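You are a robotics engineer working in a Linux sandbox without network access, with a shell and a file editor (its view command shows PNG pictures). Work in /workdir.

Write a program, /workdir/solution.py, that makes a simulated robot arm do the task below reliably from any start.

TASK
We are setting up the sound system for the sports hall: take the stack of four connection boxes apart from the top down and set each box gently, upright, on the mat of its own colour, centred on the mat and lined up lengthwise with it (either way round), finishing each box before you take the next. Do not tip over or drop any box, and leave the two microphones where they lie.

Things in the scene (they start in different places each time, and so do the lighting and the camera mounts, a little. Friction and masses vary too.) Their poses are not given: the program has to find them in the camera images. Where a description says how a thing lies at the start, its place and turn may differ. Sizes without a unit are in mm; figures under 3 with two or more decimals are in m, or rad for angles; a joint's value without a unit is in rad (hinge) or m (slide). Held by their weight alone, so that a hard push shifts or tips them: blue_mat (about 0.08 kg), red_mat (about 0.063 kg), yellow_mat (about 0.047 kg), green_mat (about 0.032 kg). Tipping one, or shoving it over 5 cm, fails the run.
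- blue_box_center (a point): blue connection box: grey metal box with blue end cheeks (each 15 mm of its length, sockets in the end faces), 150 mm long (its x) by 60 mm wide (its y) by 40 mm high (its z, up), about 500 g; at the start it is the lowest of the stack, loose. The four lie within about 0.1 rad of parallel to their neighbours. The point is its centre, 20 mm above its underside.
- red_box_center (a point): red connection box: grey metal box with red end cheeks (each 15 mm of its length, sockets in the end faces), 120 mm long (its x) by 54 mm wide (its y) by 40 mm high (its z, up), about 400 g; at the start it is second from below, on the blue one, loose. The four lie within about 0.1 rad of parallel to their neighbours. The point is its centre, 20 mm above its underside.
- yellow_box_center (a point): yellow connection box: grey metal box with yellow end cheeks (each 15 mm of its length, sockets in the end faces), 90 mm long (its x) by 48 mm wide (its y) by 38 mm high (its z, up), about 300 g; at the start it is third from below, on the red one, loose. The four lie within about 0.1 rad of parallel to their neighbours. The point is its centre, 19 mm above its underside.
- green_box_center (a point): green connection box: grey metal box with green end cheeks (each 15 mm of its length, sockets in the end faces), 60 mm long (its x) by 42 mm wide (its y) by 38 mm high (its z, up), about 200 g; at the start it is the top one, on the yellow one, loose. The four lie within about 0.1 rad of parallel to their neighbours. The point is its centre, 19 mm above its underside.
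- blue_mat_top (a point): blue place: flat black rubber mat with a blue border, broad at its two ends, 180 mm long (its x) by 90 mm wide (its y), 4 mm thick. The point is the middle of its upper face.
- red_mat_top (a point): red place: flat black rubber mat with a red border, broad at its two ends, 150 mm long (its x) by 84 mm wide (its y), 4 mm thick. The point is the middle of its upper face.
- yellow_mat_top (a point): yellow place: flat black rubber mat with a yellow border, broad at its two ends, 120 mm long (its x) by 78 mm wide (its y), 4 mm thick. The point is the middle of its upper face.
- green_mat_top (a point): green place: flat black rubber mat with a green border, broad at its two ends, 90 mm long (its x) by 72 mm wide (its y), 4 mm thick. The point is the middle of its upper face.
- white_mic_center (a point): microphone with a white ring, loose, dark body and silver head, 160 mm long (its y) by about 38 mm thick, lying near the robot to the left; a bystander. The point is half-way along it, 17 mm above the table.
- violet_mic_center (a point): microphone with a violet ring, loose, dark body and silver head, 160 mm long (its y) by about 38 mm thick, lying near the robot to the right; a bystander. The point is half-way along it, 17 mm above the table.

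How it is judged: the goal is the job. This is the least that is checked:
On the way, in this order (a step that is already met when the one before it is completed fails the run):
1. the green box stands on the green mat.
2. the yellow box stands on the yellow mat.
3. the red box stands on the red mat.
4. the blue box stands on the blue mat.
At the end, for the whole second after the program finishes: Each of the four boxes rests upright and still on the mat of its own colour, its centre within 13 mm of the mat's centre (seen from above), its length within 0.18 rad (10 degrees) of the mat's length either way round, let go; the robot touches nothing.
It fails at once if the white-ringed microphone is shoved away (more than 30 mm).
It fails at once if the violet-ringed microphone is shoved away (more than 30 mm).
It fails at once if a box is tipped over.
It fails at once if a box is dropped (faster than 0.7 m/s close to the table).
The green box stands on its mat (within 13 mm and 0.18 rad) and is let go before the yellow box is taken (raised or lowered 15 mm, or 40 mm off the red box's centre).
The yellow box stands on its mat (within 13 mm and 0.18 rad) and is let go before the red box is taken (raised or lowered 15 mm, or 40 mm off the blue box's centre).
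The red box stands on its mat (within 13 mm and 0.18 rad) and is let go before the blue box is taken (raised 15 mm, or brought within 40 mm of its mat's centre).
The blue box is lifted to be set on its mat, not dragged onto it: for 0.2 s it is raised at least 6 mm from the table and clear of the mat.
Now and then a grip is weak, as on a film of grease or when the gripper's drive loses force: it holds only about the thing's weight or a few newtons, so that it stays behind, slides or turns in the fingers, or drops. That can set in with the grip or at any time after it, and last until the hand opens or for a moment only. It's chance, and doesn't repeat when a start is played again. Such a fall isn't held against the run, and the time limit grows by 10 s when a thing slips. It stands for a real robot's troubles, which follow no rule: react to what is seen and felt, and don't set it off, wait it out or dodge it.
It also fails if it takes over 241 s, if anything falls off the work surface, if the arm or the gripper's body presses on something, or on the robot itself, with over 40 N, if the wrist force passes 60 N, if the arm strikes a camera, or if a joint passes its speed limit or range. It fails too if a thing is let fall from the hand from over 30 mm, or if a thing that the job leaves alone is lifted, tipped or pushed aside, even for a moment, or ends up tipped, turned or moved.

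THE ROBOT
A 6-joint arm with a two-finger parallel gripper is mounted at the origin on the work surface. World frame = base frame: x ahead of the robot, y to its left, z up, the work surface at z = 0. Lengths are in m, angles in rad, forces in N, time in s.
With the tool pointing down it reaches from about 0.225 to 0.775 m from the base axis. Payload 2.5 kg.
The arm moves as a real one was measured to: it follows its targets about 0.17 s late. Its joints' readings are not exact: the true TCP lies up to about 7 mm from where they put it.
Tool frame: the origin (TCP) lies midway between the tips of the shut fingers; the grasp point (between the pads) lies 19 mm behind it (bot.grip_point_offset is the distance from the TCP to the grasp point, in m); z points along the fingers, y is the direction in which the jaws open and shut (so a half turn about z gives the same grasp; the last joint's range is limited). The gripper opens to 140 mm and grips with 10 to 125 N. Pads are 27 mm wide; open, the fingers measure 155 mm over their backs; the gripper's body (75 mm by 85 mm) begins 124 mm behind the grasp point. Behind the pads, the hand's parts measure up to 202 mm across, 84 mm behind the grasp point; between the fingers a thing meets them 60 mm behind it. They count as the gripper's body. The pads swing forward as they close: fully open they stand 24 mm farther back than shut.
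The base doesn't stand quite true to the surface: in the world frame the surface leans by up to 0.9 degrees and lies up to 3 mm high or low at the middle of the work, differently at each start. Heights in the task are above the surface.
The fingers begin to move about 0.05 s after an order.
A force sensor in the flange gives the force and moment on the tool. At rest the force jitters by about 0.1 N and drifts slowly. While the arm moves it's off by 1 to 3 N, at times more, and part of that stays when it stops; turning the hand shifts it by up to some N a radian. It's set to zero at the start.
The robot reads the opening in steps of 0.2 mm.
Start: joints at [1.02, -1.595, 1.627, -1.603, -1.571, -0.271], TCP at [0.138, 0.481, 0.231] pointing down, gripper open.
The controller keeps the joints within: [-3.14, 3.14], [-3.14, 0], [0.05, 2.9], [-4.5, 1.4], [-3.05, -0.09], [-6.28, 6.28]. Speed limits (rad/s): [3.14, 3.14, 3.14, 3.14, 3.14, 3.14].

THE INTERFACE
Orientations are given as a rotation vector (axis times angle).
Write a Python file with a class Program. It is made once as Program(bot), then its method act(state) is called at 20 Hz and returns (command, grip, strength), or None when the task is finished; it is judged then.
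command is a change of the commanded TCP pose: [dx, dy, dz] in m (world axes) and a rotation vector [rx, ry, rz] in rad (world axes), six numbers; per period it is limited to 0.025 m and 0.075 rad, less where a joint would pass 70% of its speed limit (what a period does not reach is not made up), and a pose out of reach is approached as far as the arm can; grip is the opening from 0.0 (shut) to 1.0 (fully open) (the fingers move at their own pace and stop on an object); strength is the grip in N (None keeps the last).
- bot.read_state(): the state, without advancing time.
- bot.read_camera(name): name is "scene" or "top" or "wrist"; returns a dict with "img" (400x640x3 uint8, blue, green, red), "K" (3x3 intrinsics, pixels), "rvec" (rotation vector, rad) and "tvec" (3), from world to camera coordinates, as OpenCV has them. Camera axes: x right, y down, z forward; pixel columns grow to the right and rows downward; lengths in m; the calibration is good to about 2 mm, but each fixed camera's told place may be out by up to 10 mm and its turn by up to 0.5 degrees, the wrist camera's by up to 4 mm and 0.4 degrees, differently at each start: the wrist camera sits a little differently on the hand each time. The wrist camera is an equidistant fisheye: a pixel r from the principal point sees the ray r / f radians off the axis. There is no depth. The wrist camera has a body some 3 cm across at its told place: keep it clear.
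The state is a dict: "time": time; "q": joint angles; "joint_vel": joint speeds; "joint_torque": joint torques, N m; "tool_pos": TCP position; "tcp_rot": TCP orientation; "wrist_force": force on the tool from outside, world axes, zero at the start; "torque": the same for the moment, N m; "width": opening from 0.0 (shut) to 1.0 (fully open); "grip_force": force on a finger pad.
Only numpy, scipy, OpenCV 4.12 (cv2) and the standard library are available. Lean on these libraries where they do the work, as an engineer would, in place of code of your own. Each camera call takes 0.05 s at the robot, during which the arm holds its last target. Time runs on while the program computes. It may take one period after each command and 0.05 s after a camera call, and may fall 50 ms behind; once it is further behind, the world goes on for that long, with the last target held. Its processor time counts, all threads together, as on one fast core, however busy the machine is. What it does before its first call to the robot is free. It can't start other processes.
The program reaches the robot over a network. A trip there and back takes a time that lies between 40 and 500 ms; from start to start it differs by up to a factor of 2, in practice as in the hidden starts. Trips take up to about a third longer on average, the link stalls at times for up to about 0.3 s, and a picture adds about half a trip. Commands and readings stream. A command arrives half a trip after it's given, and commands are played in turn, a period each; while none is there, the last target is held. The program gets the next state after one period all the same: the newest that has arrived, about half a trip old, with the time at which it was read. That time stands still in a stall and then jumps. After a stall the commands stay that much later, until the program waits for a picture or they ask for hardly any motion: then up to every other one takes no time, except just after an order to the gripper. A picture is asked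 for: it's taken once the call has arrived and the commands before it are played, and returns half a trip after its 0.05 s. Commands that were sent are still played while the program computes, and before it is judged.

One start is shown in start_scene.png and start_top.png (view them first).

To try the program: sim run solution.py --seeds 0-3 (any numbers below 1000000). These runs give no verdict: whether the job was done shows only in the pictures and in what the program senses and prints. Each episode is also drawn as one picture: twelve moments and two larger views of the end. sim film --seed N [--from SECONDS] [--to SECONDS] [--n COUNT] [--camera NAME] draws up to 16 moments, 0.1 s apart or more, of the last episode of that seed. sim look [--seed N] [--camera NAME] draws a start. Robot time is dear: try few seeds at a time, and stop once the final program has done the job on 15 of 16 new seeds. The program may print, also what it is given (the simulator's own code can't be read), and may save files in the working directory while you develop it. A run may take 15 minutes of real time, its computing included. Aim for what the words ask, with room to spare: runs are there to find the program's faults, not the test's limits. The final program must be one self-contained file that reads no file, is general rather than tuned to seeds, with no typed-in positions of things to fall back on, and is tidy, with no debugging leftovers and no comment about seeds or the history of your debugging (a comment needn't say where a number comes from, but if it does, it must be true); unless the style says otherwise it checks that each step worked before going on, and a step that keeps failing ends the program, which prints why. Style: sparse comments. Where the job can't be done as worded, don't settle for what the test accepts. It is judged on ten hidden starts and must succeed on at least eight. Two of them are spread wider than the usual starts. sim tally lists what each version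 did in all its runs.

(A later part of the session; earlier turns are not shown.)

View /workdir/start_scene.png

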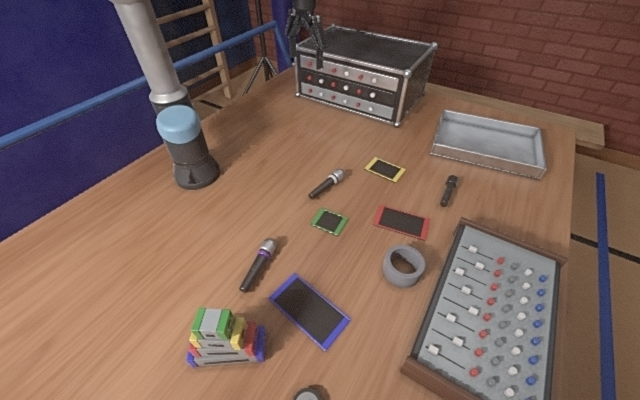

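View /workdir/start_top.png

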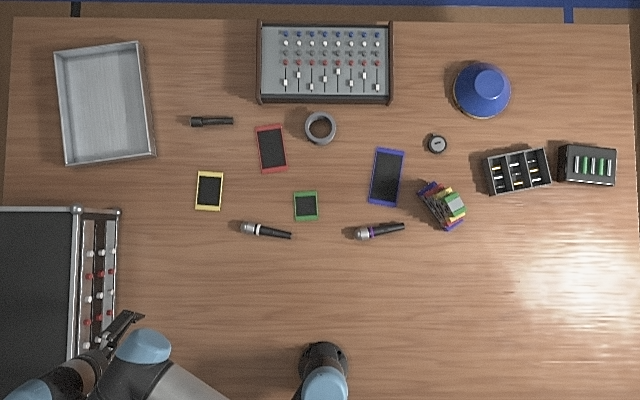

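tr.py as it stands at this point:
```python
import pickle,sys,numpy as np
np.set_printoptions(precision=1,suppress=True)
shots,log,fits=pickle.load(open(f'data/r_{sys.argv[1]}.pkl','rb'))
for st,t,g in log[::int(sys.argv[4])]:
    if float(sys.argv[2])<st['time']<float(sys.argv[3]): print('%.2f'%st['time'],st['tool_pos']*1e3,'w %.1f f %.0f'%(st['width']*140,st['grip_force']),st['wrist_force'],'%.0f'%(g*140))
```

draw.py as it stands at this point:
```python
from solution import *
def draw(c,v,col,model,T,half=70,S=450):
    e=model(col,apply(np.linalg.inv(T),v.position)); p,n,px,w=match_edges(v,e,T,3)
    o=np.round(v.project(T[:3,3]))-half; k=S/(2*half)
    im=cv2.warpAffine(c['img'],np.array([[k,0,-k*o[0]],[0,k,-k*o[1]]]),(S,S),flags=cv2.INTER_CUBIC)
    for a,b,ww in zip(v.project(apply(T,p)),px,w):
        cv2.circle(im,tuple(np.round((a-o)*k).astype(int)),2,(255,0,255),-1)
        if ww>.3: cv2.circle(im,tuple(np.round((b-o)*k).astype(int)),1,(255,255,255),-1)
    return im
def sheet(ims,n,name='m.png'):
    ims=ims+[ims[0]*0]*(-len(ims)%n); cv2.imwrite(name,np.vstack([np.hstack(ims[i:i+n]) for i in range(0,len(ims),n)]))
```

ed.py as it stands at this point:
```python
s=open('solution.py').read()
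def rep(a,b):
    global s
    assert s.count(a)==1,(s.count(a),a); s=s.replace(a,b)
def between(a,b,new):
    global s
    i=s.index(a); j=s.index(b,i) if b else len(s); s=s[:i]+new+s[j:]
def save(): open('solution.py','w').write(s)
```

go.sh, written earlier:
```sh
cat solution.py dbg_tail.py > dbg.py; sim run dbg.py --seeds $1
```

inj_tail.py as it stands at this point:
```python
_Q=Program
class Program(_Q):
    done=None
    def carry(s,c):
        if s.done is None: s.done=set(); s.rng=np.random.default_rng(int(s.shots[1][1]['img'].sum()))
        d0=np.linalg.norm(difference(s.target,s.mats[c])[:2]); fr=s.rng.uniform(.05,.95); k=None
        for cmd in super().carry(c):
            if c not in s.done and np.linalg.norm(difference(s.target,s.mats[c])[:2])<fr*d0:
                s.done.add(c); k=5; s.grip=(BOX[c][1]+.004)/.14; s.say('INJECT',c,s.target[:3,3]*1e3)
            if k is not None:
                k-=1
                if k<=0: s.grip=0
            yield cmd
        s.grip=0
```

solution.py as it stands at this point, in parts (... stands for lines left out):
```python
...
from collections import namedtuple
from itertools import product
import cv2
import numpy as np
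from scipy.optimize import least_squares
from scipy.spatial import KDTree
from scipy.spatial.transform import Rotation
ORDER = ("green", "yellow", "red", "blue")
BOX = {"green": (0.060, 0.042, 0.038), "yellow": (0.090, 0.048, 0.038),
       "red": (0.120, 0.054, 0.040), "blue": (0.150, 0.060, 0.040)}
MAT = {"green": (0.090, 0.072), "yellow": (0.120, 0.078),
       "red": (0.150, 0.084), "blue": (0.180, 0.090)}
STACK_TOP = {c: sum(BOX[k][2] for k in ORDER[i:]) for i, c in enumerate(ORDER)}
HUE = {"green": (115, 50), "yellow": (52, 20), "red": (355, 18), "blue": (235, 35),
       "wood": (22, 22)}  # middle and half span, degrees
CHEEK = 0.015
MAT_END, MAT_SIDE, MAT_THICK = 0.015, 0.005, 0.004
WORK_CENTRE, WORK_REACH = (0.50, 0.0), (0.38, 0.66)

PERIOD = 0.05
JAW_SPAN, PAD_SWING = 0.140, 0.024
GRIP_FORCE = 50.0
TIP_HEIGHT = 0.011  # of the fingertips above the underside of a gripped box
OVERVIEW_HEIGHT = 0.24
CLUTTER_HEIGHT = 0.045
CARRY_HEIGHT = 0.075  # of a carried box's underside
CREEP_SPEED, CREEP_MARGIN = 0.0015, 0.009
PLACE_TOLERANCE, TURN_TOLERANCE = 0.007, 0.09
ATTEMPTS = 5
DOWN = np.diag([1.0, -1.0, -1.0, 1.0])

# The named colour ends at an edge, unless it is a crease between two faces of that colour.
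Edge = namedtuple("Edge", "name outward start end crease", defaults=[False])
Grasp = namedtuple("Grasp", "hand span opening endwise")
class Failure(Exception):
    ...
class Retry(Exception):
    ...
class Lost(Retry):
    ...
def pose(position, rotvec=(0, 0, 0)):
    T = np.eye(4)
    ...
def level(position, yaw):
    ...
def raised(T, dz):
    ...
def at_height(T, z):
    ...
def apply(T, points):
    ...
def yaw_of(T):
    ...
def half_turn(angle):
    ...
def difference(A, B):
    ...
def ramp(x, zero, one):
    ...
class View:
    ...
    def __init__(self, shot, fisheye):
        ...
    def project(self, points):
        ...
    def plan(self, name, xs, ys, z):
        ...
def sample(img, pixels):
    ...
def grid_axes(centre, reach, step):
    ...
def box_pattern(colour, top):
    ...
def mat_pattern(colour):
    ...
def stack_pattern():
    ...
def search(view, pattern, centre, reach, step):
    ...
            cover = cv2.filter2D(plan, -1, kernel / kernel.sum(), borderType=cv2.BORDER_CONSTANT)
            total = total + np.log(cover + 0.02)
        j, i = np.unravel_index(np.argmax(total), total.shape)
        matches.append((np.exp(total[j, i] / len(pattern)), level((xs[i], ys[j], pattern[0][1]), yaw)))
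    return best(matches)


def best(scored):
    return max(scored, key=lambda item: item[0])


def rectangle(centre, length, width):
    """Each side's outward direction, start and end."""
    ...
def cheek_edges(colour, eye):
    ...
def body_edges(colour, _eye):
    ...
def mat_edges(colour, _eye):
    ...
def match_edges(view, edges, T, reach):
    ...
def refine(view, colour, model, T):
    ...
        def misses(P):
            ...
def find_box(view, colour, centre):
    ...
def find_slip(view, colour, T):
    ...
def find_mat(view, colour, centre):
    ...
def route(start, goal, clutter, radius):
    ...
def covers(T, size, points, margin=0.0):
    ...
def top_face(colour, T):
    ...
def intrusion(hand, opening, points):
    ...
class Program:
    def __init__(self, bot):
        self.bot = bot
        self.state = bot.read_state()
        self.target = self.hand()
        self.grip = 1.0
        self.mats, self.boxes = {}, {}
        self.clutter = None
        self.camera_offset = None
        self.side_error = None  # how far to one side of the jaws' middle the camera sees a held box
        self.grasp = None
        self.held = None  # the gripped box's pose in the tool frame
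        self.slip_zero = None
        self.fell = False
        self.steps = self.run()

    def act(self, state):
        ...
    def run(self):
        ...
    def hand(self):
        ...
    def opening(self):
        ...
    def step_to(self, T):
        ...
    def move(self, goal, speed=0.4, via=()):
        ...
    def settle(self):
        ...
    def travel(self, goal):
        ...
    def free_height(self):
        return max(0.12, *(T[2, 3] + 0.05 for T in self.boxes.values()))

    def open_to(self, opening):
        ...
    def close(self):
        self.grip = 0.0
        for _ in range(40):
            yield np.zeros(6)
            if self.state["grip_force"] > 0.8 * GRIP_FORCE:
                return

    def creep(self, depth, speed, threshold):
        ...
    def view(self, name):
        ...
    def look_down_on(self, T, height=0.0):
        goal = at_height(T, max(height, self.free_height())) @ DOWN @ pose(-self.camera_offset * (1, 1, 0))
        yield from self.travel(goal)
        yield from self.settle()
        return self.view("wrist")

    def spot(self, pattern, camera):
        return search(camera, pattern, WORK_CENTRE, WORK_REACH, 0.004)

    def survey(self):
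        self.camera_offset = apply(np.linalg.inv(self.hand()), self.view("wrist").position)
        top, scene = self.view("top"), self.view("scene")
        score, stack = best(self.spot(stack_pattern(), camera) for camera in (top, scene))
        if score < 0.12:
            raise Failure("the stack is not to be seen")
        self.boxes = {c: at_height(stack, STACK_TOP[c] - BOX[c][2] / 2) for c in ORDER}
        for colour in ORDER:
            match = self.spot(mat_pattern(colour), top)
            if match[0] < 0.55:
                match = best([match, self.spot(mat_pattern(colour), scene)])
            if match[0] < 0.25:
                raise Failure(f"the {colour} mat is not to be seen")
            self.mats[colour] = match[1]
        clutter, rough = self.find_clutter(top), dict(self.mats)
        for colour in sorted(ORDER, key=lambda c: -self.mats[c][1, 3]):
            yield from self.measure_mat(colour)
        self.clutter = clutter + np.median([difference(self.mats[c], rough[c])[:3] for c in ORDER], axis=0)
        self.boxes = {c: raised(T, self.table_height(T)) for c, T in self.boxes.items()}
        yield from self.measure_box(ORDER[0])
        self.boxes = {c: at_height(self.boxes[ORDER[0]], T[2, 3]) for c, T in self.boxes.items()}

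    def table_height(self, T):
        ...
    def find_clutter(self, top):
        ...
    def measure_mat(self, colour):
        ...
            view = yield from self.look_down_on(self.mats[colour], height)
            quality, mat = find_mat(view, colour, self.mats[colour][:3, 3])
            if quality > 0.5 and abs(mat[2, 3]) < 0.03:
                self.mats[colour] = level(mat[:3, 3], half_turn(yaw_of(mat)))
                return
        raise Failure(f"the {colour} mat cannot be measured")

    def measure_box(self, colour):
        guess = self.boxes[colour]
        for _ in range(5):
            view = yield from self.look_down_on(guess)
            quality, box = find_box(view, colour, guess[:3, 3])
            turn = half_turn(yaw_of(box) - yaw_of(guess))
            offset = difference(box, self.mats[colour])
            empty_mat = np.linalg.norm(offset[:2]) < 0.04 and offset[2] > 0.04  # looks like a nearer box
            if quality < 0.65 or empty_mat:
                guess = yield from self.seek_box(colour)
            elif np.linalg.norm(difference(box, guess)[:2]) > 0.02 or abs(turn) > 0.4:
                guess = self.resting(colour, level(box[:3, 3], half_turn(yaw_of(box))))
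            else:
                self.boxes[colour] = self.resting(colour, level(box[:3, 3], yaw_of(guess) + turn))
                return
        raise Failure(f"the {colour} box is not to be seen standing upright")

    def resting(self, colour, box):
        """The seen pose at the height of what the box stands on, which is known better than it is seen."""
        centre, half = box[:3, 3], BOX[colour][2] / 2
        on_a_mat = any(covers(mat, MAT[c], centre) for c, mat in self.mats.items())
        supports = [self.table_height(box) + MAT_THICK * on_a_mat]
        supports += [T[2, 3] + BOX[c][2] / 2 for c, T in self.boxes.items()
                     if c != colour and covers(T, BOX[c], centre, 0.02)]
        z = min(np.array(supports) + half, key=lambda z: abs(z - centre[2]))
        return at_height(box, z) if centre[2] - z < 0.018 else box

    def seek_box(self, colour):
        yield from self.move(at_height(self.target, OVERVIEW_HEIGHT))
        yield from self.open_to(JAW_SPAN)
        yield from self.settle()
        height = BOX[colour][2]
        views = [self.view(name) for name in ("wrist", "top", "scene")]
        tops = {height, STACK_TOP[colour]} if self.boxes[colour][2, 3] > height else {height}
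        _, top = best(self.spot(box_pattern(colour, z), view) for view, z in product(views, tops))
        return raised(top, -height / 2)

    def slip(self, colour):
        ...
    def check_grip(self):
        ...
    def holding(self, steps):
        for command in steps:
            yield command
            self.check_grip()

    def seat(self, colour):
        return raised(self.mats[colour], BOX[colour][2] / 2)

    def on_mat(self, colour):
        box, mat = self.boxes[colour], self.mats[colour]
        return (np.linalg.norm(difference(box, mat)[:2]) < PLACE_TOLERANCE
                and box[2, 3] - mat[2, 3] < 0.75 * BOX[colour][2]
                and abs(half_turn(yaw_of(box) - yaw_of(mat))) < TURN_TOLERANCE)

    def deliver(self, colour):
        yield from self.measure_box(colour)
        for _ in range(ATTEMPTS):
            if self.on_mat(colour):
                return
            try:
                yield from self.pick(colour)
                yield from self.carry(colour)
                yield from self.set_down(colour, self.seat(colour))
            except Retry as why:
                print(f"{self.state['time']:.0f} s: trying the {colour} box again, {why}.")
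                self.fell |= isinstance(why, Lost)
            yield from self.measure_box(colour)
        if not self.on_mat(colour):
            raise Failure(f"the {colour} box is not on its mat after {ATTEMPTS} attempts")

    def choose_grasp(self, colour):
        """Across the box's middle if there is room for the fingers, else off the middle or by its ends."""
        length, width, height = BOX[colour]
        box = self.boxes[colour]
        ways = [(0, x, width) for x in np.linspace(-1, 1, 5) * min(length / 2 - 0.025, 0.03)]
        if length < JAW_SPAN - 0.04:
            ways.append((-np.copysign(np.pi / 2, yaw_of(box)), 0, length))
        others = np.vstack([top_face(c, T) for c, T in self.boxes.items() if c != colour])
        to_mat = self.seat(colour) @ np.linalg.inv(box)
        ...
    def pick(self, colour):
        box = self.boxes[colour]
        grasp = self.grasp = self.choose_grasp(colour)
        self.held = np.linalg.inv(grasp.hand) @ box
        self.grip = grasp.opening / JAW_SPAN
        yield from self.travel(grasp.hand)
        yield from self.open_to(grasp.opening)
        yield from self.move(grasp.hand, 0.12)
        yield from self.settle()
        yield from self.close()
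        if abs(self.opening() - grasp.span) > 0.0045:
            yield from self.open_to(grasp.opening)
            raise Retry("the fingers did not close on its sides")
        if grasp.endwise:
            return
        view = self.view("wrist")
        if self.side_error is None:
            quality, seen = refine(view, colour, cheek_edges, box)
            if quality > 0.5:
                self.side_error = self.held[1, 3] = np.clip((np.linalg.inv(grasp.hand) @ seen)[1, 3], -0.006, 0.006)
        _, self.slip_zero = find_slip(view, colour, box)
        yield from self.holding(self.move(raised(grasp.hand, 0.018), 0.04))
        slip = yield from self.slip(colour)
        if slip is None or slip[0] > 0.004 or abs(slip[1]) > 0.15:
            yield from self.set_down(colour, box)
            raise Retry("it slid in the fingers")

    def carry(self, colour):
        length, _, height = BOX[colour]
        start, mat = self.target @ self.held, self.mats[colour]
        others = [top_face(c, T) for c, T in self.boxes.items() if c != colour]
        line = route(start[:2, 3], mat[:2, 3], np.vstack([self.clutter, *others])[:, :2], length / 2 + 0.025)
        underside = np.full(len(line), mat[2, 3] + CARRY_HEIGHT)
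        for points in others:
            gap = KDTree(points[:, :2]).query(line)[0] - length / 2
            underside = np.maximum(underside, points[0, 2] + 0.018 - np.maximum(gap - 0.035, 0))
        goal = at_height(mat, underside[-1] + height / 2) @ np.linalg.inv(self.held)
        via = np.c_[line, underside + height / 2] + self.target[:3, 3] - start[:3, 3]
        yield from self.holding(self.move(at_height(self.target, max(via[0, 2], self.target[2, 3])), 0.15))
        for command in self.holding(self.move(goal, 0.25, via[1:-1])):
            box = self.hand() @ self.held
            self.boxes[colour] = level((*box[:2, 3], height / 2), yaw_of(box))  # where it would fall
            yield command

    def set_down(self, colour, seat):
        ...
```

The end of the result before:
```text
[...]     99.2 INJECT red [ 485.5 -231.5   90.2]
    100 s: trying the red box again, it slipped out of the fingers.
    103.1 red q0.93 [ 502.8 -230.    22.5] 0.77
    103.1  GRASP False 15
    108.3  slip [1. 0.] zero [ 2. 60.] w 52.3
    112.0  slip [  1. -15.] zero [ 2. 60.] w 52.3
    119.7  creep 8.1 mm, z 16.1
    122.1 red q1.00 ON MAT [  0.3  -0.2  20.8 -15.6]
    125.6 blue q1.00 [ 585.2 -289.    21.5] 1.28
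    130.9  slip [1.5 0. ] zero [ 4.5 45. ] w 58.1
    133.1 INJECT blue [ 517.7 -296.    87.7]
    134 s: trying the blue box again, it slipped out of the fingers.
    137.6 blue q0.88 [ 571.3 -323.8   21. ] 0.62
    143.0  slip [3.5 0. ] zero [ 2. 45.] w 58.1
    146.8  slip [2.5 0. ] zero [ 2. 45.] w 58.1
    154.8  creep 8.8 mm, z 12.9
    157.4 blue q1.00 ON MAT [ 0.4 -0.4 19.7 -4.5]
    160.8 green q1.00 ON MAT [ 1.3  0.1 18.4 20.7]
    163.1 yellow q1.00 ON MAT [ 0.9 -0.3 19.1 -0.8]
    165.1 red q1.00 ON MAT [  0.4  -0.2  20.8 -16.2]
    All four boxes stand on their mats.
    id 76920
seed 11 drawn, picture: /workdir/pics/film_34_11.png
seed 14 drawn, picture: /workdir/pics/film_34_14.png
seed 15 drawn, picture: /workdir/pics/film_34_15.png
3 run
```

```bash
cd /workdir; sim film --seed 14 --from 26.5 --to 27.7 --n 12 --camera wrist; python3 tr.py 15101 34 35.3 3; python3 -c "
from draw import *
import pickle
sh,l,f=pickle.load(open('data/r_15101.pkl','rb'))
a=cv2.resize(sh[-1][1]['img'][50:180,265:395],(650,650),interpolation=2)
sh,l,f=pickle.load(open('data/r_61417.pkl','rb'))
b=cv2.resize(sh[-1][1]['img'][50:250,10:210],(650,650),interpolation=2)
sheet([a,b],2)"
```

View /workdir/m.png

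View /workdir/pics/part_3_14.png

```text
picture: /workdir/pics/part_3_14.png
34.11 [562.2 221.5  26.2] w 60.0 f 0 [-0.4  0.5 -0.1] 60
34.26 [562.2 221.5  19.5] w 60.0 f 0 [-0.6  0.8 -0.2] 60
34.33 [562.2 221.5  18. ] w 60.0 f 0 [-0.1  0.7 -0.1] 60
34.57 [562.2 221.5  16.8] w 60.0 f 0 [0.4 0.4 0.3] 0
34.73 [562.3 221.5  16.8] w 60.0 f 0 [0.  0.2 0.3] 0
34.87 [562.3 221.5  16.8] w 57.6 f 0 [-0.1  0.6  0.1] 0
35.02 [562.5 221.6  17. ] w 36.4 f 50 [-0.7  0.8  3.8] 60
35.17 [562.5 221.6  17. ] w 36.4 f 50 [-0.7  0.5  3.5] 60
```

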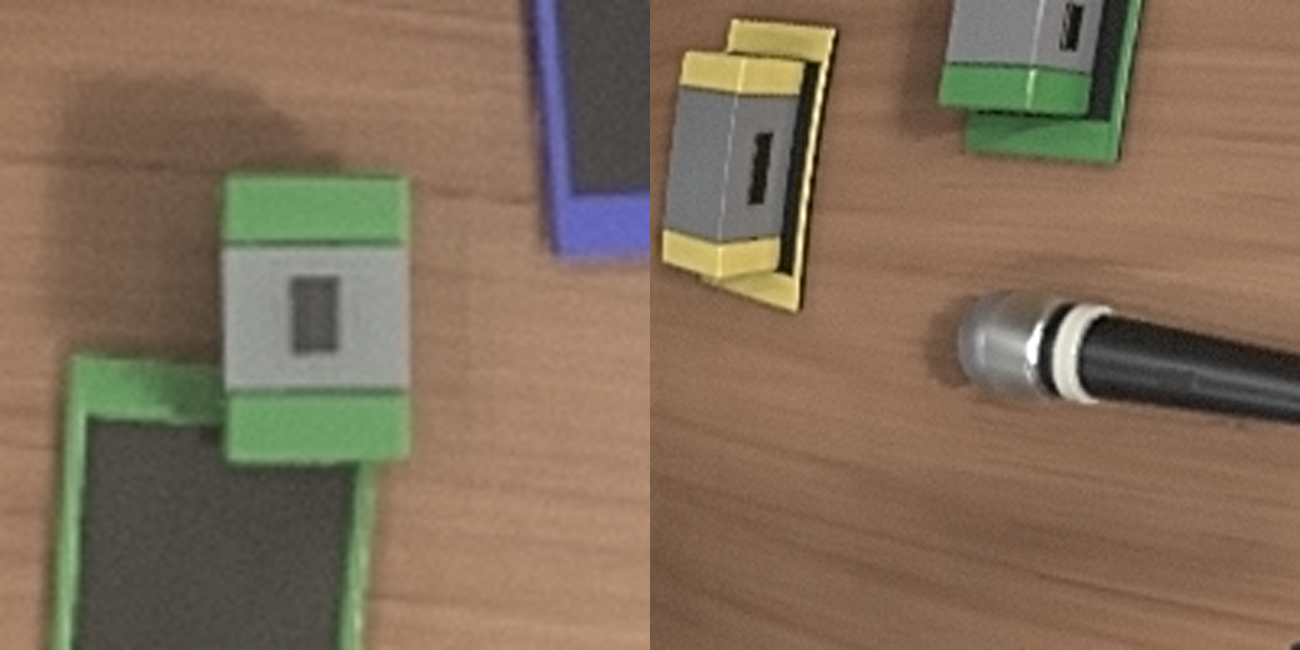

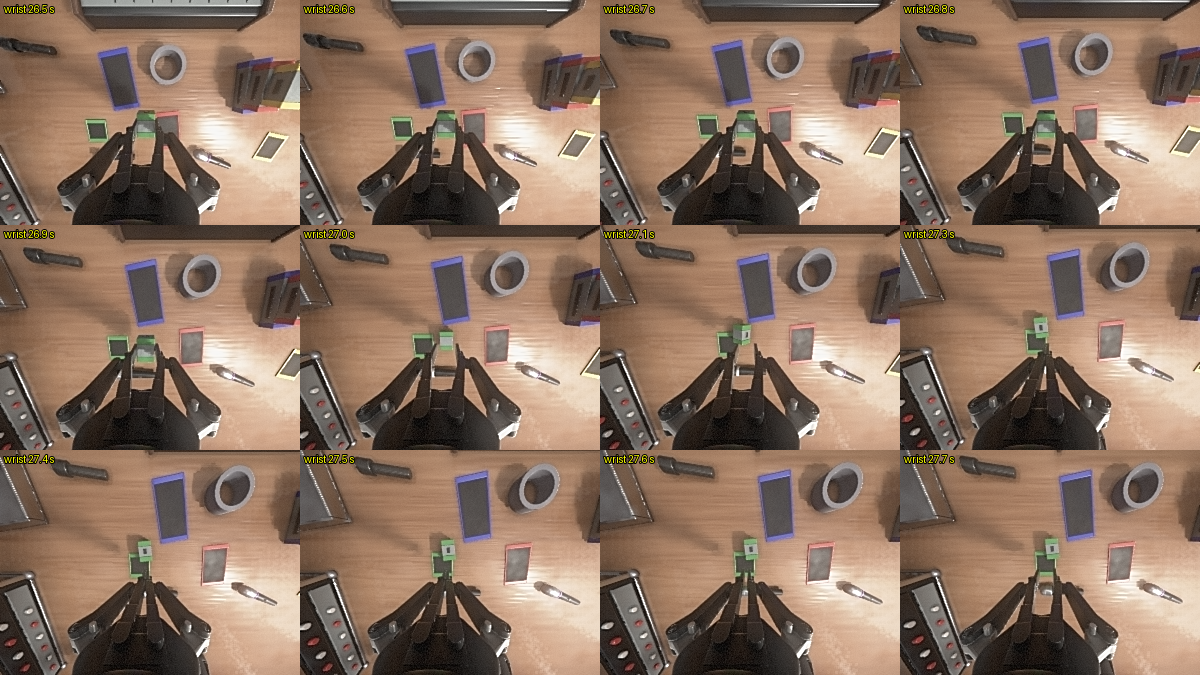

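```bash
cd /workdir; python3 - <<'E'
from ed import *
rep('self.move(goal, 0.25, via','self.move(goal, CARRY_SPEED, via')
rep('CREEP_SPEED, CREEP_MARGIN =','CARRY_SPEED = 0.16\nCREEP_SPEED, CREEP_MARGIN =')
rep('self.grip = 1.0','self.grip = 0.5')
rep('''(1, 1, 0))
''','''(1, 1, 0))
        side = max(abs(T[1, 3]), 0.42)  # tall things stand beside the work
        goal[1, 3] = np.clip(goal[1, 3], -side, side)
        radius = np.linalg.norm(goal[:2, 3])
        goal[:2, 3] *= np.clip(radius, 0.24, 0.76) / radius
''')
rep('half_turn(yaw_of(box))))','half_turn(yaw_of(box))), view.position)')
rep('yaw_of(guess) + turn))','yaw_of(guess) + turn), view.position)')
rep('def resting(self, colour, box):','def resting(self, colour, box, eye):')
rep('"""The seen pose at the height of what the box stands on, which is known better than it is seen."""','"""The seen pose, moved along the line of sight onto what the box stands on."""')
rep('''        return at_height(box, z) if centre[2] - z < 0.018 else box
''','''        if centre[2] - z > 0.018:
            return box
        return level(eye + (centre - eye) * (z - eye[2]) / (centre[2] - eye[2]), yaw_of(box))
''')
rep('''        if abs(self.opening() - grasp.span) > 0.0045:
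            yield from self.open_to(grasp.opening)
''','''        span = self.opening() + PAD_GIVE
        if abs(span - grasp.span) > 0.0025:
            yield from self.open_to(grasp.opening)
            if abs(span - BOX[colour][2]) < 0.0015:
                raise Failure(f"the {colour} box has fallen on its side")
''')
rep('GRIP_FORCE = 50.0\n','PAD_GIVE = 0.002  # the opening reads this much less than a gripped box\nGRIP_FORCE = 50.0\n')
rep('''            if self.state["grip_force"] > 0.8 * GRIP_FORCE:
                return
''','''            if self.state["grip_force"] > 0.8 * GRIP_FORCE:
                break
        yield from np.zeros((3, 6))
''')
save()
E
cat > inj2_tail.py <<'E'
_Q=Program; _best=best
class Program(_Q):
    done=False
    def choose_grasp(s,c):
        global best
        if c=='yellow': best=lambda o:o[-1]
        g=super().choose_grasp(c); best=_best; return g
    def carry(s,c):
        if not s.done:
            s.done=True; b=s.boxes[c]@pose((0,.068,0))
            yield from s.move(raised(b,.018)@np.linalg.inv(s.held),.1)
            yield from s.move(raised(b,.018)@pose((0,.04,0))@np.linalg.inv(s.held),.1)
            yield from s.move(raised(b,-.07)@pose((0,.04,0))@np.linalg.inv(s.held),.1)
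            yield from s.move(raised(b,-.07)@pose((0,.008,0))@np.linalg.inv(s.held),.05); yield from s.settle()
            yield from s.open_to(.046); s.boxes[c]=at_height(b,.02); s.say('INJECT')
            yield from s.move(raised(b,-.06)@pose((0,.04,0))@np.linalg.inv(s.held),.1); raise Retry('test')
        yield from super().carry(c)
E
cat solution.py dbg_tail.py inj2_tail.py > inj.py; sim run inj.py --seeds 11 | grep -v '[0-9] mat '; bash go.sh 1 | grep -v '[0-9] mat '
```

```text
seed 11: ran (158.64 s, 3.37 s of it while the program computed)
  peaks (forces smoothed over 0.04 s; joint_speed as a share of its limit): {'wrist_N': 13.88, 'joint_speed': 0.36}
  printed:
    14.8 green q0.95 [ 389.5 -326.6  139.5] -0.79
    16.0 green q0.96 [ 389.9 -326.   139.5] -0.79
    20.7  slip [-0.5  0. ] zero [  1. -15.] w 40.2
    26.0 INJECT
    27 s: trying the green box again, test.
    29.8 green q1.00 [ 461.5 -277.4   22.1] -0.88
    29.8  GRASP True -3
    45.1  slip None zero [  1. -15.] w 58.1
    65.3  creep 28.6 mm, z 11.4
    69.7 green q1.00 ON MAT [-3.4  0.7 17.9 -2.4]
    73.3 yellow q0.96 [ 387.6 -327.3  101.5] -0.77
    73.3  GRASP True -3
    82.9  slip None zero [  1. -15.] w 88.2
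    102.1  creep 27.5 mm, z 7.0
    106.5 yellow q1.00 ON MAT [-4.3 -0.4 19.7 -2.3]
    108.8 red q0.97 [ 391.  -327.3   62.5] -0.75
    113.6  slip [-0.5  0. ] zero [  3. -30.] w 52.3
    121.6  slip [ -1. -15.] zero [  3. -30.] w 52.3
    129.2  creep 8.1 mm, z 12.6
    131.6 red q1.00 ON MAT [-0.2  0.  21.4 -8.4]
    134.7 blue q0.99 [ 390.7 -328.4   22.6] -0.70
    139.9  slip [ -1. -15.] zero [  3.5 -30. ] w 58.3
    145.1  slip [ -1. -15.] zero [  3.5 -30. ] w 58.3
    153.8  creep 9.8 mm, z 15.4
    156.5 blue q1.00 ON MAT [-0.3 -0.3 18.9 -3.6]
    All four boxes stand on their mats.
    id 72682
seed 11 drawn, picture: /workdir/pics/film_35_11.png
1 run
seed 1: ran (146.58 s, 3.54 s of it while the program computed)
  peaks (forces smoothed over 0.04 s; joint_speed as a share of its limit): {'wrist_N': 18.42, 'joint_speed': 0.53}
  printed:
    19.4 green q0.82 [446.7 396.5 142.6] -1.03
    21.1 green q0.85 [446.4 396.6 142.6] -1.02
    26.9  slip [ 0. 15.] zero [-1. 30.] w 40.2
    35.1  slip [ -0.5 -15. ] zero [-1. 30.] w 40.2
    45.3  creep 10.6 mm, z 18.1
    48.2 green q1.00 ON MAT [-0.9 -0.  18.5 10.5]
    51.8 yellow q0.88 [444.  395.2 104.6] -1.09
    57.4  slip [0.5 0. ] zero [  1.5 -15. ] w 46.2
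    62.7  slip [0. 0.] zero [  1.5 -15. ] w 46.2
    72.0  creep 9.8 mm, z 16.6
    74.9 yellow q1.00 ON MAT [-0.2  0.1 19.3 -1.5]
    78.2 red q0.93 [442.4 394.7  65.6] -1.18
    84.0  slip [1. 0.] zero [2. 0.] w 52.3
    88.4  slip [ -1. -15.] zero [2. 0.] w 52.3
    97.7  creep 9.6 mm, z 16.2
    100.5 red q1.00 ON MAT [ 0.2  0.2 20.   3.7]
    103.8 blue q0.93 [445.2 396.   25.5] -1.22
    110.0  slip [ 15.5 -15. ] zero [2.5 0. ] w 58.3
    110.0  slip [ 15.5 -15. ] zero [2.5 0. ] w 58.3
    113.2  creep 0.1 mm, z 30.0
    114 s: trying the blue box again, it slid in the fingers.
    115.7 blue q0.95 [445.2 396.5  25.5] -1.22
    122.0  slip [ 1. 15.] zero [  1.5 -15. ] w 58.3
    132.1  slip [-1.  0.] zero [  1.5 -15. ] w 58.3
    141.3  creep 9.6 mm, z 16.2
    144.2 blue q1.00 ON MAT [-0.6 -0.1 20.2  3.1]
    All four boxes stand on their mats.
    id 90984
seed 1 drawn, picture: /workdir/pics/film_36_1.png
1 run
```

```bash
cd /workdir; python3 - <<'E'
from ed import *
rep('''        return max(0.12, *(T[2, 3] + 0.05 for T in self.boxes.values()))
''','''        """A height clear of all boxes, even if the last one has fallen back to where it was taken."""
        taken_from = [self.grasp.hand @ self.held] if self.grasp else []
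        return max(0.13, *(T[2, 3] + 0.05 for T in [*self.boxes.values(), *taken_from]))
''')
between('    def measure_box','    def resting','''    def measure_box(self, colour):
        guess = self.boxes[colour]
        for _ in range(5):
            view = yield from self.look_down_on(guess)
            box = self.sight_box(view, colour, guess)
            if box is None:
                guess = yield from self.seek_box(colour)
                continue
            turn = half_turn(yaw_of(box) - yaw_of(guess))
            if np.linalg.norm(difference(box, guess)[:3]) < 0.02 and abs(turn) < 0.4:
                self.boxes[colour] = level(box[:3, 3], yaw_of(guess) + turn)
                return
            guess = level(box[:3, 3], half_turn(yaw_of(box)))
        raise Failure(f"the {colour} box is not to be seen standing upright")

    def sight_box(self, view, colour, guess):
        half = BOX[colour][2] / 2
        matches = [(0.65, None)]
        for z in (guess[2, 3], half, STACK_TOP[colour] - half):
            quality, box = find_box(view, colour, np.r_[guess[:2, 3], z])
            offset = difference(box, self.mats[colour])
            empty_mat = np.linalg.norm(offset[:2]) < 0.04 and offset[2] > 0.04  # looks like a nearer box
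            if not empty_mat:
                matches.append((quality, self.resting(colour, box, view.position)))
                if quality > 0.8:
                    break
        return best(matches)[1]

''')
rep("{height, STACK_TOP[colour]} if self.boxes[colour][2, 3] > height else {height}","{height, STACK_TOP[colour]}")
between('    def on_mat','    def choose_grasp','''    def on_mat(self, colour):
        box, seat = self.boxes[colour], self.seat(colour)
        off = np.linalg.norm(difference(box, seat)[:3])
        turned = abs(half_turn(yaw_of(box) - yaw_of(seat)))
        if off > PLACE_TOLERANCE or turned > TURN_TOLERANCE:
            return False
        print(f"The {colour} box stands on its mat, {1000 * off:.1f} mm and {turned:.3f} rad off.")
        return True

    def deliver(self, colour):
        yield from self.measure_box(colour)
        attempts = 0
        while not self.on_mat(colour):
            if attempts == ATTEMPTS:
                raise Failure(f"the {colour} box is not on its mat after {ATTEMPTS} attempts")
            attempts += 1
            try:
                yield from self.pick(colour)
                yield from self.carry(colour)
                yield from self.set_down(colour, self.seat(colour))
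            except Retry as why:
                print(f"Trouble with the {colour} box at {self.state['time']:.0f} s: {why}.")
                self.fell |= isinstance(why, Lost)
            yield from self.measure_box(colour)

''')
between('    def spot','    def survey','')
rep('def best(scored)','''def spot(pattern, view):
    return search(view, pattern, WORK_CENTRE, WORK_REACH, 0.004)


def best(scored)''')
import ed; ed.s=ed.s.replace('self.spot(','spot(')
save()
E
sed 's/uniform(.05,.95)/uniform(.94,.98)/' inj_tail.py | cat solution.py dbg_tail.py - > inj.py; sim run inj.py --seeds 3 | grep -v -e '[0-9] mat ' -e ' slip '; sed -n '225,$p' solution.py
```

```text
seed 3: ran (182.51 s, 4.9 s of it while the program computed)
  peaks (forces smoothed over 0.04 s; joint_speed as a share of its limit): {'wrist_N': 10.2, 'joint_speed': 0.31}
  printed:
    15.4 green q0.93 [ 672.5 -256.6  142.7] -0.25
    16.6 green q0.96 [ 672.6 -256.6  142.7] -0.25
    28.7  creep None
    Trouble with the green box at 29 s: it slid in the fingers.
    30.9 green q0.91 [ 672.4 -257.   142.7] -0.25
    36.7 INJECT green [ 669.7 -229.9  150.5]
    51.8  creep 8.5 mm, z 41.6
    54.2 green q1.00 ON MAT [ 5.6 -4.9 19.  -5.4]
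    70.0  creep 8.7 mm, z 22.3
    72.5 green q1.00 ON MAT [-0.6  0.5 18.9  5.6]
    The green box stands on its mat, 0.8 mm and 0.006 rad off.
    76.0 yellow q1.00 [ 671.9 -258.8  104.7] -0.34
    82.7  creep 0.2 mm, z 111.7
    Trouble with the yellow box at 83 s: it slid in the fingers.
    85.0 yellow q1.00 [ 672.  -259.1  104.7] -0.34
    90.5 INJECT yellow [ 674.  -245.2  111.9]
    104.3  creep 11.7 mm, z 32.9
    106.8 yellow q1.00 ON MAT [ 0.5 -0.3 19.9 -5.7]
    The yellow box stands on its mat, 1.1 mm and 0.006 rad off.
    109.1 red q0.97 [ 672.9 -258.1   65.7] -0.38
    115.1 INJECT red [ 666.7 -268.6   89.6]
    Trouble with the red box at 116 s: it slipped out of the fingers.
    119.1 red q0.94 [ 672.4 -259.    65.7] -0.37
    135.9  creep 8.8 mm, z 14.8
    138.3 red q1.00 ON MAT [-0.7  0.1 19.8 -1.5]
    The red box stands on its mat, 0.8 mm and 0.002 rad off.
    140.3 blue q0.99 [ 671.9 -259.5   25.7] -0.39
    147.2 INJECT blue [ 661.3 -247.1   95.8]
    Trouble with the blue box at 148 s: it slipped out of the fingers.
    149.3 blue q0.99 [ 649.8 -238.    25.7] -0.39
    170.8  creep 10.9 mm, z 18.8
    173.2 blue q1.00 ON MAT [-0.6 -0.  19.3  2.3]
    The blue box stands on its mat, 1.0 mm and 0.002 rad off.
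    175.4 green q1.00 ON MAT [-0.5  0.4 18.9  0.7]
    The green box stands on its mat, 0.6 mm and 0.001 rad off.
    178.0 yellow q0.99 ON MAT [ 0.4 -0.2 19.9 -2.3]
    The yellow box stands on its mat, 1.0 mm and 0.002 rad off.
    180.5 red q1.00 ON MAT [-0.6  0.1 19.8 -2.6]
    The red box stands on its mat, 0.6 mm and 0.003 rad off.
    All four boxes stand on their mats.
    id 71244
seed 3 drawn, picture: /workdir/pics/film_37_3.png
1 run
    each, peak = np.arange(len(points)), np.argmax(response, axis=1)
    weights = ramp(leaving[each, peak], 0.15, 0.5)
    weights[creases] *= ramp(response[each, peak], 0.006, 0.025)[creases] * (reach <= 3)
    return points, normals, rays[each, peak + 12], weights


def refine(view, colour, model, T):
    """Fit a level model's edges to the picture; returns the share that fits and the pose."""
    for reach in (4, 3, 2, 2):
        edges = model(colour, apply(np.linalg.inv(T), view.position))
        points, normals, pixels, weights = match_edges(view, edges, T, reach)

        def misses(P):
            return np.sum((view.project(apply(P, points)) - pixels) * normals, axis=1)

        x = least_squares(lambda x: np.r_[weights * misses(T @ level(x[:3], x[3])), 100 * x[:3], 5 * x[3]],
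                          np.zeros(4), loss="soft_l1", f_scale=0.7, x_scale=[0.001, 0.001, 0.003, 0.02]).x
        T = T @ level(x[:3], x[3])
    return np.mean((weights > 0.3) & (np.abs(misses(T)) < 1.5)), T


def find_box(view, colour, centre):
    length, _, height = BOX[colour]
    pattern = box_pattern(colour, centre[2] + height / 2)
    _, top = search(view, pattern, centre[:2], (0.05 + length / 2,) * 2, 0.002)
    guess = raised(top, -height / 2)
    match = refine(view, colour, cheek_edges, guess)
    if match[0] < 0.7:  # on its mat, a box's cheeks merge with the border
        match = best([match, refine(view, colour, body_edges, guess)])
    return match


def find_slip(view, colour, T):
    """How well a held box's two seams are seen, and its slide and pitch away from the pose T."""
    length, width, height = BOX[colour]
    steps = np.linspace(-0.005, 0.005, 12)
    weights = steps * np.exp(-(steps / 0.003) ** 2)
    points = np.array([(end * (length / 2 - CHEEK + step), share * width, height / 2)
                       for end, share, step in product((-1, 1), (-0.25, -0.08, 0.08, 0.25), steps)])
    slides = np.arange(-0.015, 0.035, 0.0005)
    matches = []
    for pitch in np.arange(-0.6, 0.6, 0.015):
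        moved = apply(T @ pose((0, 0, 0), (0, pitch, 0)), points) - slides[:, None, None] * (0, 0, 1)
        member = sample(view.maps[colour], view.project(moved)).reshape(len(slides), 2, -1, len(steps))
        contrast = np.clip(member.mean(axis=2) @ weights / weights.clip(0).sum(), 0, 1)
        score = np.sqrt(contrast.prod(axis=1)) - 0.3 * pitch ** 2
        matches.append((score.max(), np.array([slides[score.argmax()], pitch])))
    return best(matches)


def find_mat(view, colour, centre):
    _, top = search(view, mat_pattern(colour), centre[:2], (0.14, 0.14), 0.002)
    return refine(view, colour, mat_edges, top)


def route(start, goal, clutter, radius):
    """A smooth line from start to goal that passes over as few of the clutter points as it can."""
    u = np.linspace(0, 1, 60)[:, None]
    span = goal - start
    side = np.array([-span[1], span[0]])
    tree = KDTree(clutter)
    options = []
    for a, b in product(np.linspace(-0.45, 0.45, 13), repeat=2):
        line = start + u * span + 3 * u * (1 - u) * ((1 - u) * a + u * b) * side
        reach = np.linalg.norm(line, axis=1)
        outside = ramp(reach, 0.32, 0.25) + ramp(reach - max(reach[0], reach[-1]), 0, 0.05)
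        exposure = ramp(tree.query(line, distance_upper_bound=radius)[0], radius, 0)
        steps = np.linalg.norm(np.gradient(line, axis=0), axis=1)
        options.append((-steps @ (1 + 8 * exposure + 100 * outside), line))
    return best(options)[1]


def covers(T, size, points, margin=0.0):
    return np.all(np.abs(apply(np.linalg.inv(T), points)[..., :2]) < np.array(size[:2]) / 2 + margin, axis=-1)


def top_face(colour, T):
    shares = np.array(list(product(np.linspace(-0.5, 0.5, 21), np.linspace(-0.5, 0.5, 9), (0.5,))))
    return apply(T, shares * BOX[colour])


def intrusion(hand, opening, points):
    """How deep the points reach into a wedge that encloses the fingers."""
    x, y, z = apply(np.linalg.inv(hand), points).T
    depth = np.minimum.reduce([0.015 - 0.05 * z - np.abs(x), opening / 2 + 0.010 - 0.3 * z - np.abs(y), -z])
    return depth.max(initial=-0.003)


class Program:
    def __init__(self, bot):
        self.bot = bot
        self.state = bot.read_state()
        self.target = self.hand()
        self.grip = 0.5
        self.mats, self.boxes = {}, {}
        self.clutter = None
        self.camera_offset = None
        self.side_error = None  # how far to one side of the jaws' middle the camera sees a held box
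        self.grasp = None
        self.held = None  # the gripped box's pose in the tool frame
        self.slip_zero = None
        self.fell = False
        self.steps = self.run()

    def act(self, state):
        self.state = state
        try:
            return next(self.steps), self.grip, GRIP_FORCE
        except StopIteration:
            print("All four boxes stand on their mats.")
        except Failure as why:
            print(f"Stopped: {why}")
        return None

    def run(self):
        yield from self.survey()
        for colour in ORDER:
            yield from self.deliver(colour)
        if self.fell:  # a falling box may have knocked a finished one
            for colour in ORDER[:-1]:
                yield from self.deliver(colour)
        yield from self.settle()

    # Motion

    def hand(self):
        return pose(self.state["tool_pos"], self.state["tcp_rot"])

    def opening(self):
        return self.state["width"] * JAW_SPAN

    def step_to(self, T):
        command, self.target = difference(T, self.target), T
        return command

    def move(self, goal, speed=0.4, via=()):
        line = np.vstack([self.target[:3, 3], *via, goal[:3, 3]])
        way = np.r_[0, np.cumsum(np.linalg.norm(np.diff(line, axis=0), axis=1) + 1e-9)]
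        turn, start = difference(goal, self.target)[3:], pose(-line[0]) @ self.target
        seconds = max(1.5 * way[-1] / speed, 1.5 * np.linalg.norm(turn) / 0.9, np.sqrt(5 * way[-1]))
        for u in np.linspace(0, 1, int(seconds / PERIOD) + 2)[1:]:
            share = u * u * (3 - 2 * u)
            position = [np.interp(share * way[-1], way, column) for column in line.T]
            yield self.step_to(pose(position, share * turn) @ start)

    def settle(self):
        """Wait until the arm has arrived, and make up what it has left out."""
        goal = self.target
        for _ in range(3):
            for _ in range(50):
                error = np.abs(difference(goal, self.hand()))
                if error[:3].max() < 0.0012 and error[3:].max() < 0.005:
                    return
                yield np.zeros(6)
            self.target = self.hand()
            yield from self.move(goal, 0.05)
        raise Failure("the arm does not reach its target")

    def travel(self, goal):
        height = max(goal[2, 3], self.free_height())
        if self.target[2, 3] < self.free_height():
            yield from self.move(at_height(self.target, self.free_height()))
        yield from self.move(at_height(goal, height))

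    def free_height(self):
        """A height clear of all boxes, even if the last one has fallen back to where it was taken."""
        taken_from = [self.grasp.hand @ self.held] if self.grasp else []
        return max(0.13, *(T[2, 3] + 0.05 for T in [*self.boxes.values(), *taken_from]))

    def open_to(self, opening):
        self.grip = opening / JAW_SPAN
        for _ in range(60):
            yield np.zeros(6)
            if abs(self.opening() - opening) < 0.002:
                return
        raise Failure("the gripper does not open")

    def close(self):
        self.grip = 0.0
        for _ in range(40):
            yield np.zeros(6)
            if self.state["grip_force"] > 0.8 * GRIP_FORCE:
                break
        yield from np.zeros((3, 6))

    def creep(self, depth, speed, threshold):
        """Go down until the hand is pushed up; returns the height at which it was, or None."""
        forces = []
        for _ in range(6):
            yield np.zeros(6)
            forces.append(self.state["wrist_force"][2])
        floor, last_time = self.target[2, 3] - depth, None
        while self.target[2, 3] > floor:
            fresh, last_time = self.state["time"] != last_time, self.state["time"]
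            yield self.step_to(raised(self.target, -speed * PERIOD * fresh))
            forces.append(self.state["wrist_force"][2])
            if min(forces[-2:]) - np.median(forces[:-2]) > threshold:
                height = self.state["tool_pos"][2]
                yield self.step_to(at_height(self.target, height))
                return height
        return None

    # Seeing

    def view(self, name):
        return View(self.bot.read_camera(name), fisheye=name == "wrist")

    def look_down_on(self, T, height=0.0):
        goal = at_height(T, max(height, self.free_height())) @ DOWN @ pose(-self.camera_offset * (1, 1, 0))
        side = max(abs(T[1, 3]), 0.42)  # tall things stand beside the work
        goal[1, 3] = np.clip(goal[1, 3], -side, side)
        radius = np.linalg.norm(goal[:2, 3])
        goal[:2, 3] *= np.clip(radius, 0.24, 0.76) / radius
        yield from self.travel(goal)
        yield from self.settle()
        return self.view("wrist")

    def survey(self):
        self.camera_offset = apply(np.linalg.inv(self.hand()), self.view("wrist").position)
        top, scene = self.view("top"), self.view("scene")
        score, stack = best(spot(stack_pattern(), camera) for camera in (top, scene))
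        if score < 0.12:
            raise Failure("the stack is not to be seen")
        self.boxes = {c: at_height(stack, STACK_TOP[c] - BOX[c][2] / 2) for c in ORDER}
        for colour in ORDER:
            match = spot(mat_pattern(colour), top)
            if match[0] < 0.55:
                match = best([match, spot(mat_pattern(colour), scene)])
            if match[0] < 0.25:
                raise Failure(f"the {colour} mat is not to be seen")
            self.mats[colour] = match[1]
        clutter, rough = self.find_clutter(top), dict(self.mats)
        for colour in sorted(ORDER, key=lambda c: -self.mats[c][1, 3]):
            yield from self.measure_mat(colour)
        self.clutter = clutter + np.median([difference(self.mats[c], rough[c])[:3] for c in ORDER], axis=0)
        self.boxes = {c: raised(T, self.table_height(T)) for c, T in self.boxes.items()}
        yield from self.measure_box(ORDER[0])
        self.boxes = {c: at_height(self.boxes[ORDER[0]], T[2, 3]) for c, T in self.boxes.items()}

    def table_height(self, T):
        """Height of the surface under T, on a nearly level plane through the mats."""
        tops = np.array([mat[:3, 3] for mat in self.mats.values()])
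        middle = tops.mean(axis=0)
        xy, z = (tops - middle)[:, :2], (tops - middle)[:, 2]
        slope = np.linalg.solve(xy.T @ xy + 0.012 * np.eye(2), xy.T @ z)
        return middle[2] + slope @ (T[:2, 3] - middle[:2]) - MAT_THICK

    def find_clutter(self, top):
        """Points over the places that show neither bare table nor a mat nor the stack."""
        xs, ys = grid_axes(WORK_CENTRE, WORK_REACH, 0.005)
        z = CLUTTER_HEIGHT / 2
        points = np.stack(np.broadcast_arrays(xs[None], ys[:, None], z), -1)
        covered = top.plan("wood", xs, ys, z) < 0.4
        for colour in ORDER:
            for T, size, margin in (self.mats[colour], MAT[colour], 0.008), (self.boxes[colour], BOX[colour], 0.02):
                sight = top.position + (points - top.position) * (top.position[2] - T[2, 3]) / (top.position[2] - z)
                covered &= ~covers(T, size, sight, margin)
        covered = cv2.morphologyEx(covered.astype(np.uint8), cv2.MORPH_OPEN, np.ones((3, 3)))
        return points[covered > 0] + (0, 0, z)

    def measure_mat(self, colour):
        for height in (0.0, OVERVIEW_HEIGHT):
            view = yield from self.look_down_on(self.mats[colour], height)
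            quality, mat = find_mat(view, colour, self.mats[colour][:3, 3])
            if quality > 0.5 and abs(mat[2, 3]) < 0.03:
                self.mats[colour] = level(mat[:3, 3], half_turn(yaw_of(mat)))
                return
        raise Failure(f"the {colour} mat cannot be measured")

    def measure_box(self, colour):
        guess = self.boxes[colour]
        for _ in range(5):
            view = yield from self.look_down_on(guess)
            box = self.sight_box(view, colour, guess)
            if box is None:
                guess = yield from self.seek_box(colour)
                continue
            turn = half_turn(yaw_of(box) - yaw_of(guess))
            if np.linalg.norm(difference(box, guess)[:3]) < 0.02 and abs(turn) < 0.4:
                self.boxes[colour] = level(box[:3, 3], yaw_of(guess) + turn)
                return
            guess = level(box[:3, 3], half_turn(yaw_of(box)))
        raise Failure(f"the {colour} box is not to be seen standing upright")

    def sight_box(self, view, colour, guess):
        half = BOX[colour][2] / 2
        matches = [(0.65, None)]
        for z in (guess[2, 3], half, STACK_TOP[colour] - half):
            quality, box = find_box(view, colour, np.r_[guess[:2, 3], z])
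            offset = difference(box, self.mats[colour])
            empty_mat = np.linalg.norm(offset[:2]) < 0.04 and offset[2] > 0.04  # looks like a nearer box
            if not empty_mat:
                matches.append((quality, self.resting(colour, box, view.position)))
                if quality > 0.8:
                    break
        return best(matches)[1]

    def resting(self, colour, box, eye):
        """The seen pose, moved along the line of sight onto what the box stands on."""
        centre, half = box[:3, 3], BOX[colour][2] / 2
        on_a_mat = any(covers(mat, MAT[c], centre) for c, mat in self.mats.items())
        supports = [self.table_height(box) + MAT_THICK * on_a_mat]
        supports += [T[2, 3] + BOX[c][2] / 2 for c, T in self.boxes.items()
                     if c != colour and covers(T, BOX[c], centre, 0.02)]
        z = min(np.array(supports) + half, key=lambda z: abs(z - centre[2]))
        if centre[2] - z > 0.018:
            return box
        return level(eye + (centre - eye) * (z - eye[2]) / (centre[2] - eye[2]), yaw_of(box))

    def seek_box(self, colour):
        yield from self.move(at_height(self.target, OVERVIEW_HEIGHT))
        yield from self.open_to(JAW_SPAN)
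        yield from self.settle()
        height = BOX[colour][2]
        views = [self.view(name) for name in ("wrist", "top", "scene")]
        tops = {height, STACK_TOP[colour]}
        _, top = best(spot(box_pattern(colour, z), view) for view, z in product(views, tops))
        return raised(top, -height / 2)

    def slip(self, colour):
        """The held box's slide and pitch since it was gripped, or None if it cannot be seen."""
        yield from self.settle()
        self.check_grip()
        if self.grasp.endwise:
            return None
        score, slip = find_slip(self.view("wrist"), colour, self.target @ self.held)
        return slip - self.slip_zero if score > 0.3 else None

    # Handling

    def check_grip(self):
        if self.opening() < self.grasp.span - 0.008:
            self.grip = self.grasp.opening / JAW_SPAN
            raise Lost("it slipped out of the fingers")

    def holding(self, steps):
        for command in steps:
            yield command
            self.check_grip()

    def seat(self, colour):
        return raised(self.mats[colour], BOX[colour][2] / 2)

    def on_mat(self, colour):
        box, seat = self.boxes[colour], self.seat(colour)
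        off = np.linalg.norm(difference(box, seat)[:3])
        turned = abs(half_turn(yaw_of(box) - yaw_of(seat)))
        if off > PLACE_TOLERANCE or turned > TURN_TOLERANCE:
            return False
        print(f"The {colour} box stands on its mat, {1000 * off:.1f} mm and {turned:.3f} rad off.")
        return True

    def deliver(self, colour):
        yield from self.measure_box(colour)
        attempts = 0
        while not self.on_mat(colour):
            if attempts == ATTEMPTS:
                raise Failure(f"the {colour} box is not on its mat after {ATTEMPTS} attempts")
            attempts += 1
            try:
                yield from self.pick(colour)
                yield from self.carry(colour)
                yield from self.set_down(colour, self.seat(colour))
            except Retry as why:
                print(f"Trouble with the {colour} box at {self.state['time']:.0f} s: {why}.")
                self.fell |= isinstance(why, Lost)
            yield from self.measure_box(colour)

    def choose_grasp(self, colour):
        """Across the box's middle if there is room for the fingers, else off the middle or by its ends."""
        length, width, height = BOX[colour]
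        box = self.boxes[colour]
        ways = [(0, x, width) for x in np.linspace(-1, 1, 5) * min(length / 2 - 0.025, 0.03)]
        if length < JAW_SPAN - 0.04:
            ways.append((-np.copysign(np.pi / 2, yaw_of(box)), 0, length))
        others = np.vstack([top_face(c, T) for c, T in self.boxes.items() if c != colour])
        to_mat = self.seat(colour) @ np.linalg.inv(box)
        options = []
        for turn, x, span in ways:
            z = TIP_HEIGHT - height / 2 - PAD_SWING * (span / JAW_SPAN) ** 2
            hand = box @ level((x, self.side_error or 0, z), turn) @ DOWN
            opening = span + (0.028 if turn or self.side_error is None else 0.018)
            blocked, crowded = (max(intrusion(H, opening, points) for H in (hand, to_mat @ hand))
                                for points in (others, self.clutter))
            if blocked < 0.005:
                cost = blocked + 0.3 * crowded + 0.08 * abs(x) + 0.004 * abs(turn)
                options.append((-cost, Grasp(hand, span, opening, turn != 0)))
        if not options:
            raise Failure(f"there is no room for the fingers around the {colour} box")
        return best(options)[1]

    def pick(self, colour):
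        box = self.boxes[colour]
        grasp = self.grasp = self.choose_grasp(colour)
        self.held = np.linalg.inv(grasp.hand) @ box
        self.grip = grasp.opening / JAW_SPAN
        yield from self.travel(grasp.hand)
        yield from self.open_to(grasp.opening)
        yield from self.move(grasp.hand, 0.12)
        yield from self.settle()
        yield from self.close()
        span = self.opening() + PAD_GIVE
        if abs(span - grasp.span) > 0.0025:
            yield from self.open_to(grasp.opening)
            if abs(span - BOX[colour][2]) < 0.0015:
                raise Failure(f"the {colour} box has fallen on its side")
            raise Retry("the fingers did not close on its sides")
        if grasp.endwise:
            return
        view = self.view("wrist")
        if self.side_error is None:
            quality, seen = refine(view, colour, cheek_edges, box)
            if quality > 0.5:
                self.side_error = self.held[1, 3] = np.clip((np.linalg.inv(grasp.hand) @ seen)[1, 3], -0.006, 0.006)
        _, self.slip_zero = find_slip(view, colour, box)
        yield from self.holding(self.move(raised(grasp.hand, 0.018), 0.04))
        slip = yield from self.slip(colour)
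        if slip is None or slip[0] > 0.004 or abs(slip[1]) > 0.15:
            yield from self.set_down(colour, box)
            raise Retry("it slid in the fingers")

    def carry(self, colour):
        length, _, height = BOX[colour]
        start, mat = self.target @ self.held, self.mats[colour]
        others = [top_face(c, T) for c, T in self.boxes.items() if c != colour]
        line = route(start[:2, 3], mat[:2, 3], np.vstack([self.clutter, *others])[:, :2], length / 2 + 0.025)
        underside = np.full(len(line), mat[2, 3] + CARRY_HEIGHT)
        for points in others:
            gap = KDTree(points[:, :2]).query(line)[0] - length / 2
            underside = np.maximum(underside, points[0, 2] + 0.018 - np.maximum(gap - 0.035, 0))
        goal = at_height(mat, underside[-1] + height / 2) @ np.linalg.inv(self.held)
        via = np.c_[line, underside + height / 2] + self.target[:3, 3] - start[:3, 3]
        yield from self.holding(self.move(at_height(self.target, max(via[0, 2], self.target[2, 3])), 0.15))
        for command in self.holding(self.move(goal, CARRY_SPEED, via[1:-1])):
            box = self.hand() @ self.held
            self.boxes[colour] = level((*box[:2, 3], height / 2), yaw_of(box))  # where it would fall
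            yield command

    def set_down(self, colour, seat):
        hover = raised(seat, 0.028) @ np.linalg.inv(self.held)
        if hover[2, 3] < self.target[2, 3]:
            yield from self.holding(self.move(hover, 0.12))
        slip = yield from self.slip(colour)
        held, gap = self.held, CREEP_MARGIN
        if slip is None:
            gap = np.inf
        elif max(slip[0], abs(slip[1]) * BOX[colour][0] / 2) > 0.003:
            held, gap = held @ pose((0, 0, -slip[0]), (0, slip[1], 0)), gap + 0.003
        seated = seat @ np.linalg.inv(held)
        gap = min(gap, self.target[2, 3] - seated[2, 3])
        yield from self.holding(self.move(raised(seated, gap), 0.04))
        yield from self.settle()
        self.check_grip()
        yield from self.creep(gap + CREEP_MARGIN, CREEP_SPEED, 2.5)
        self.boxes[colour] = seat
        yield from self.open_to(self.grasp.span + 0.016)
```

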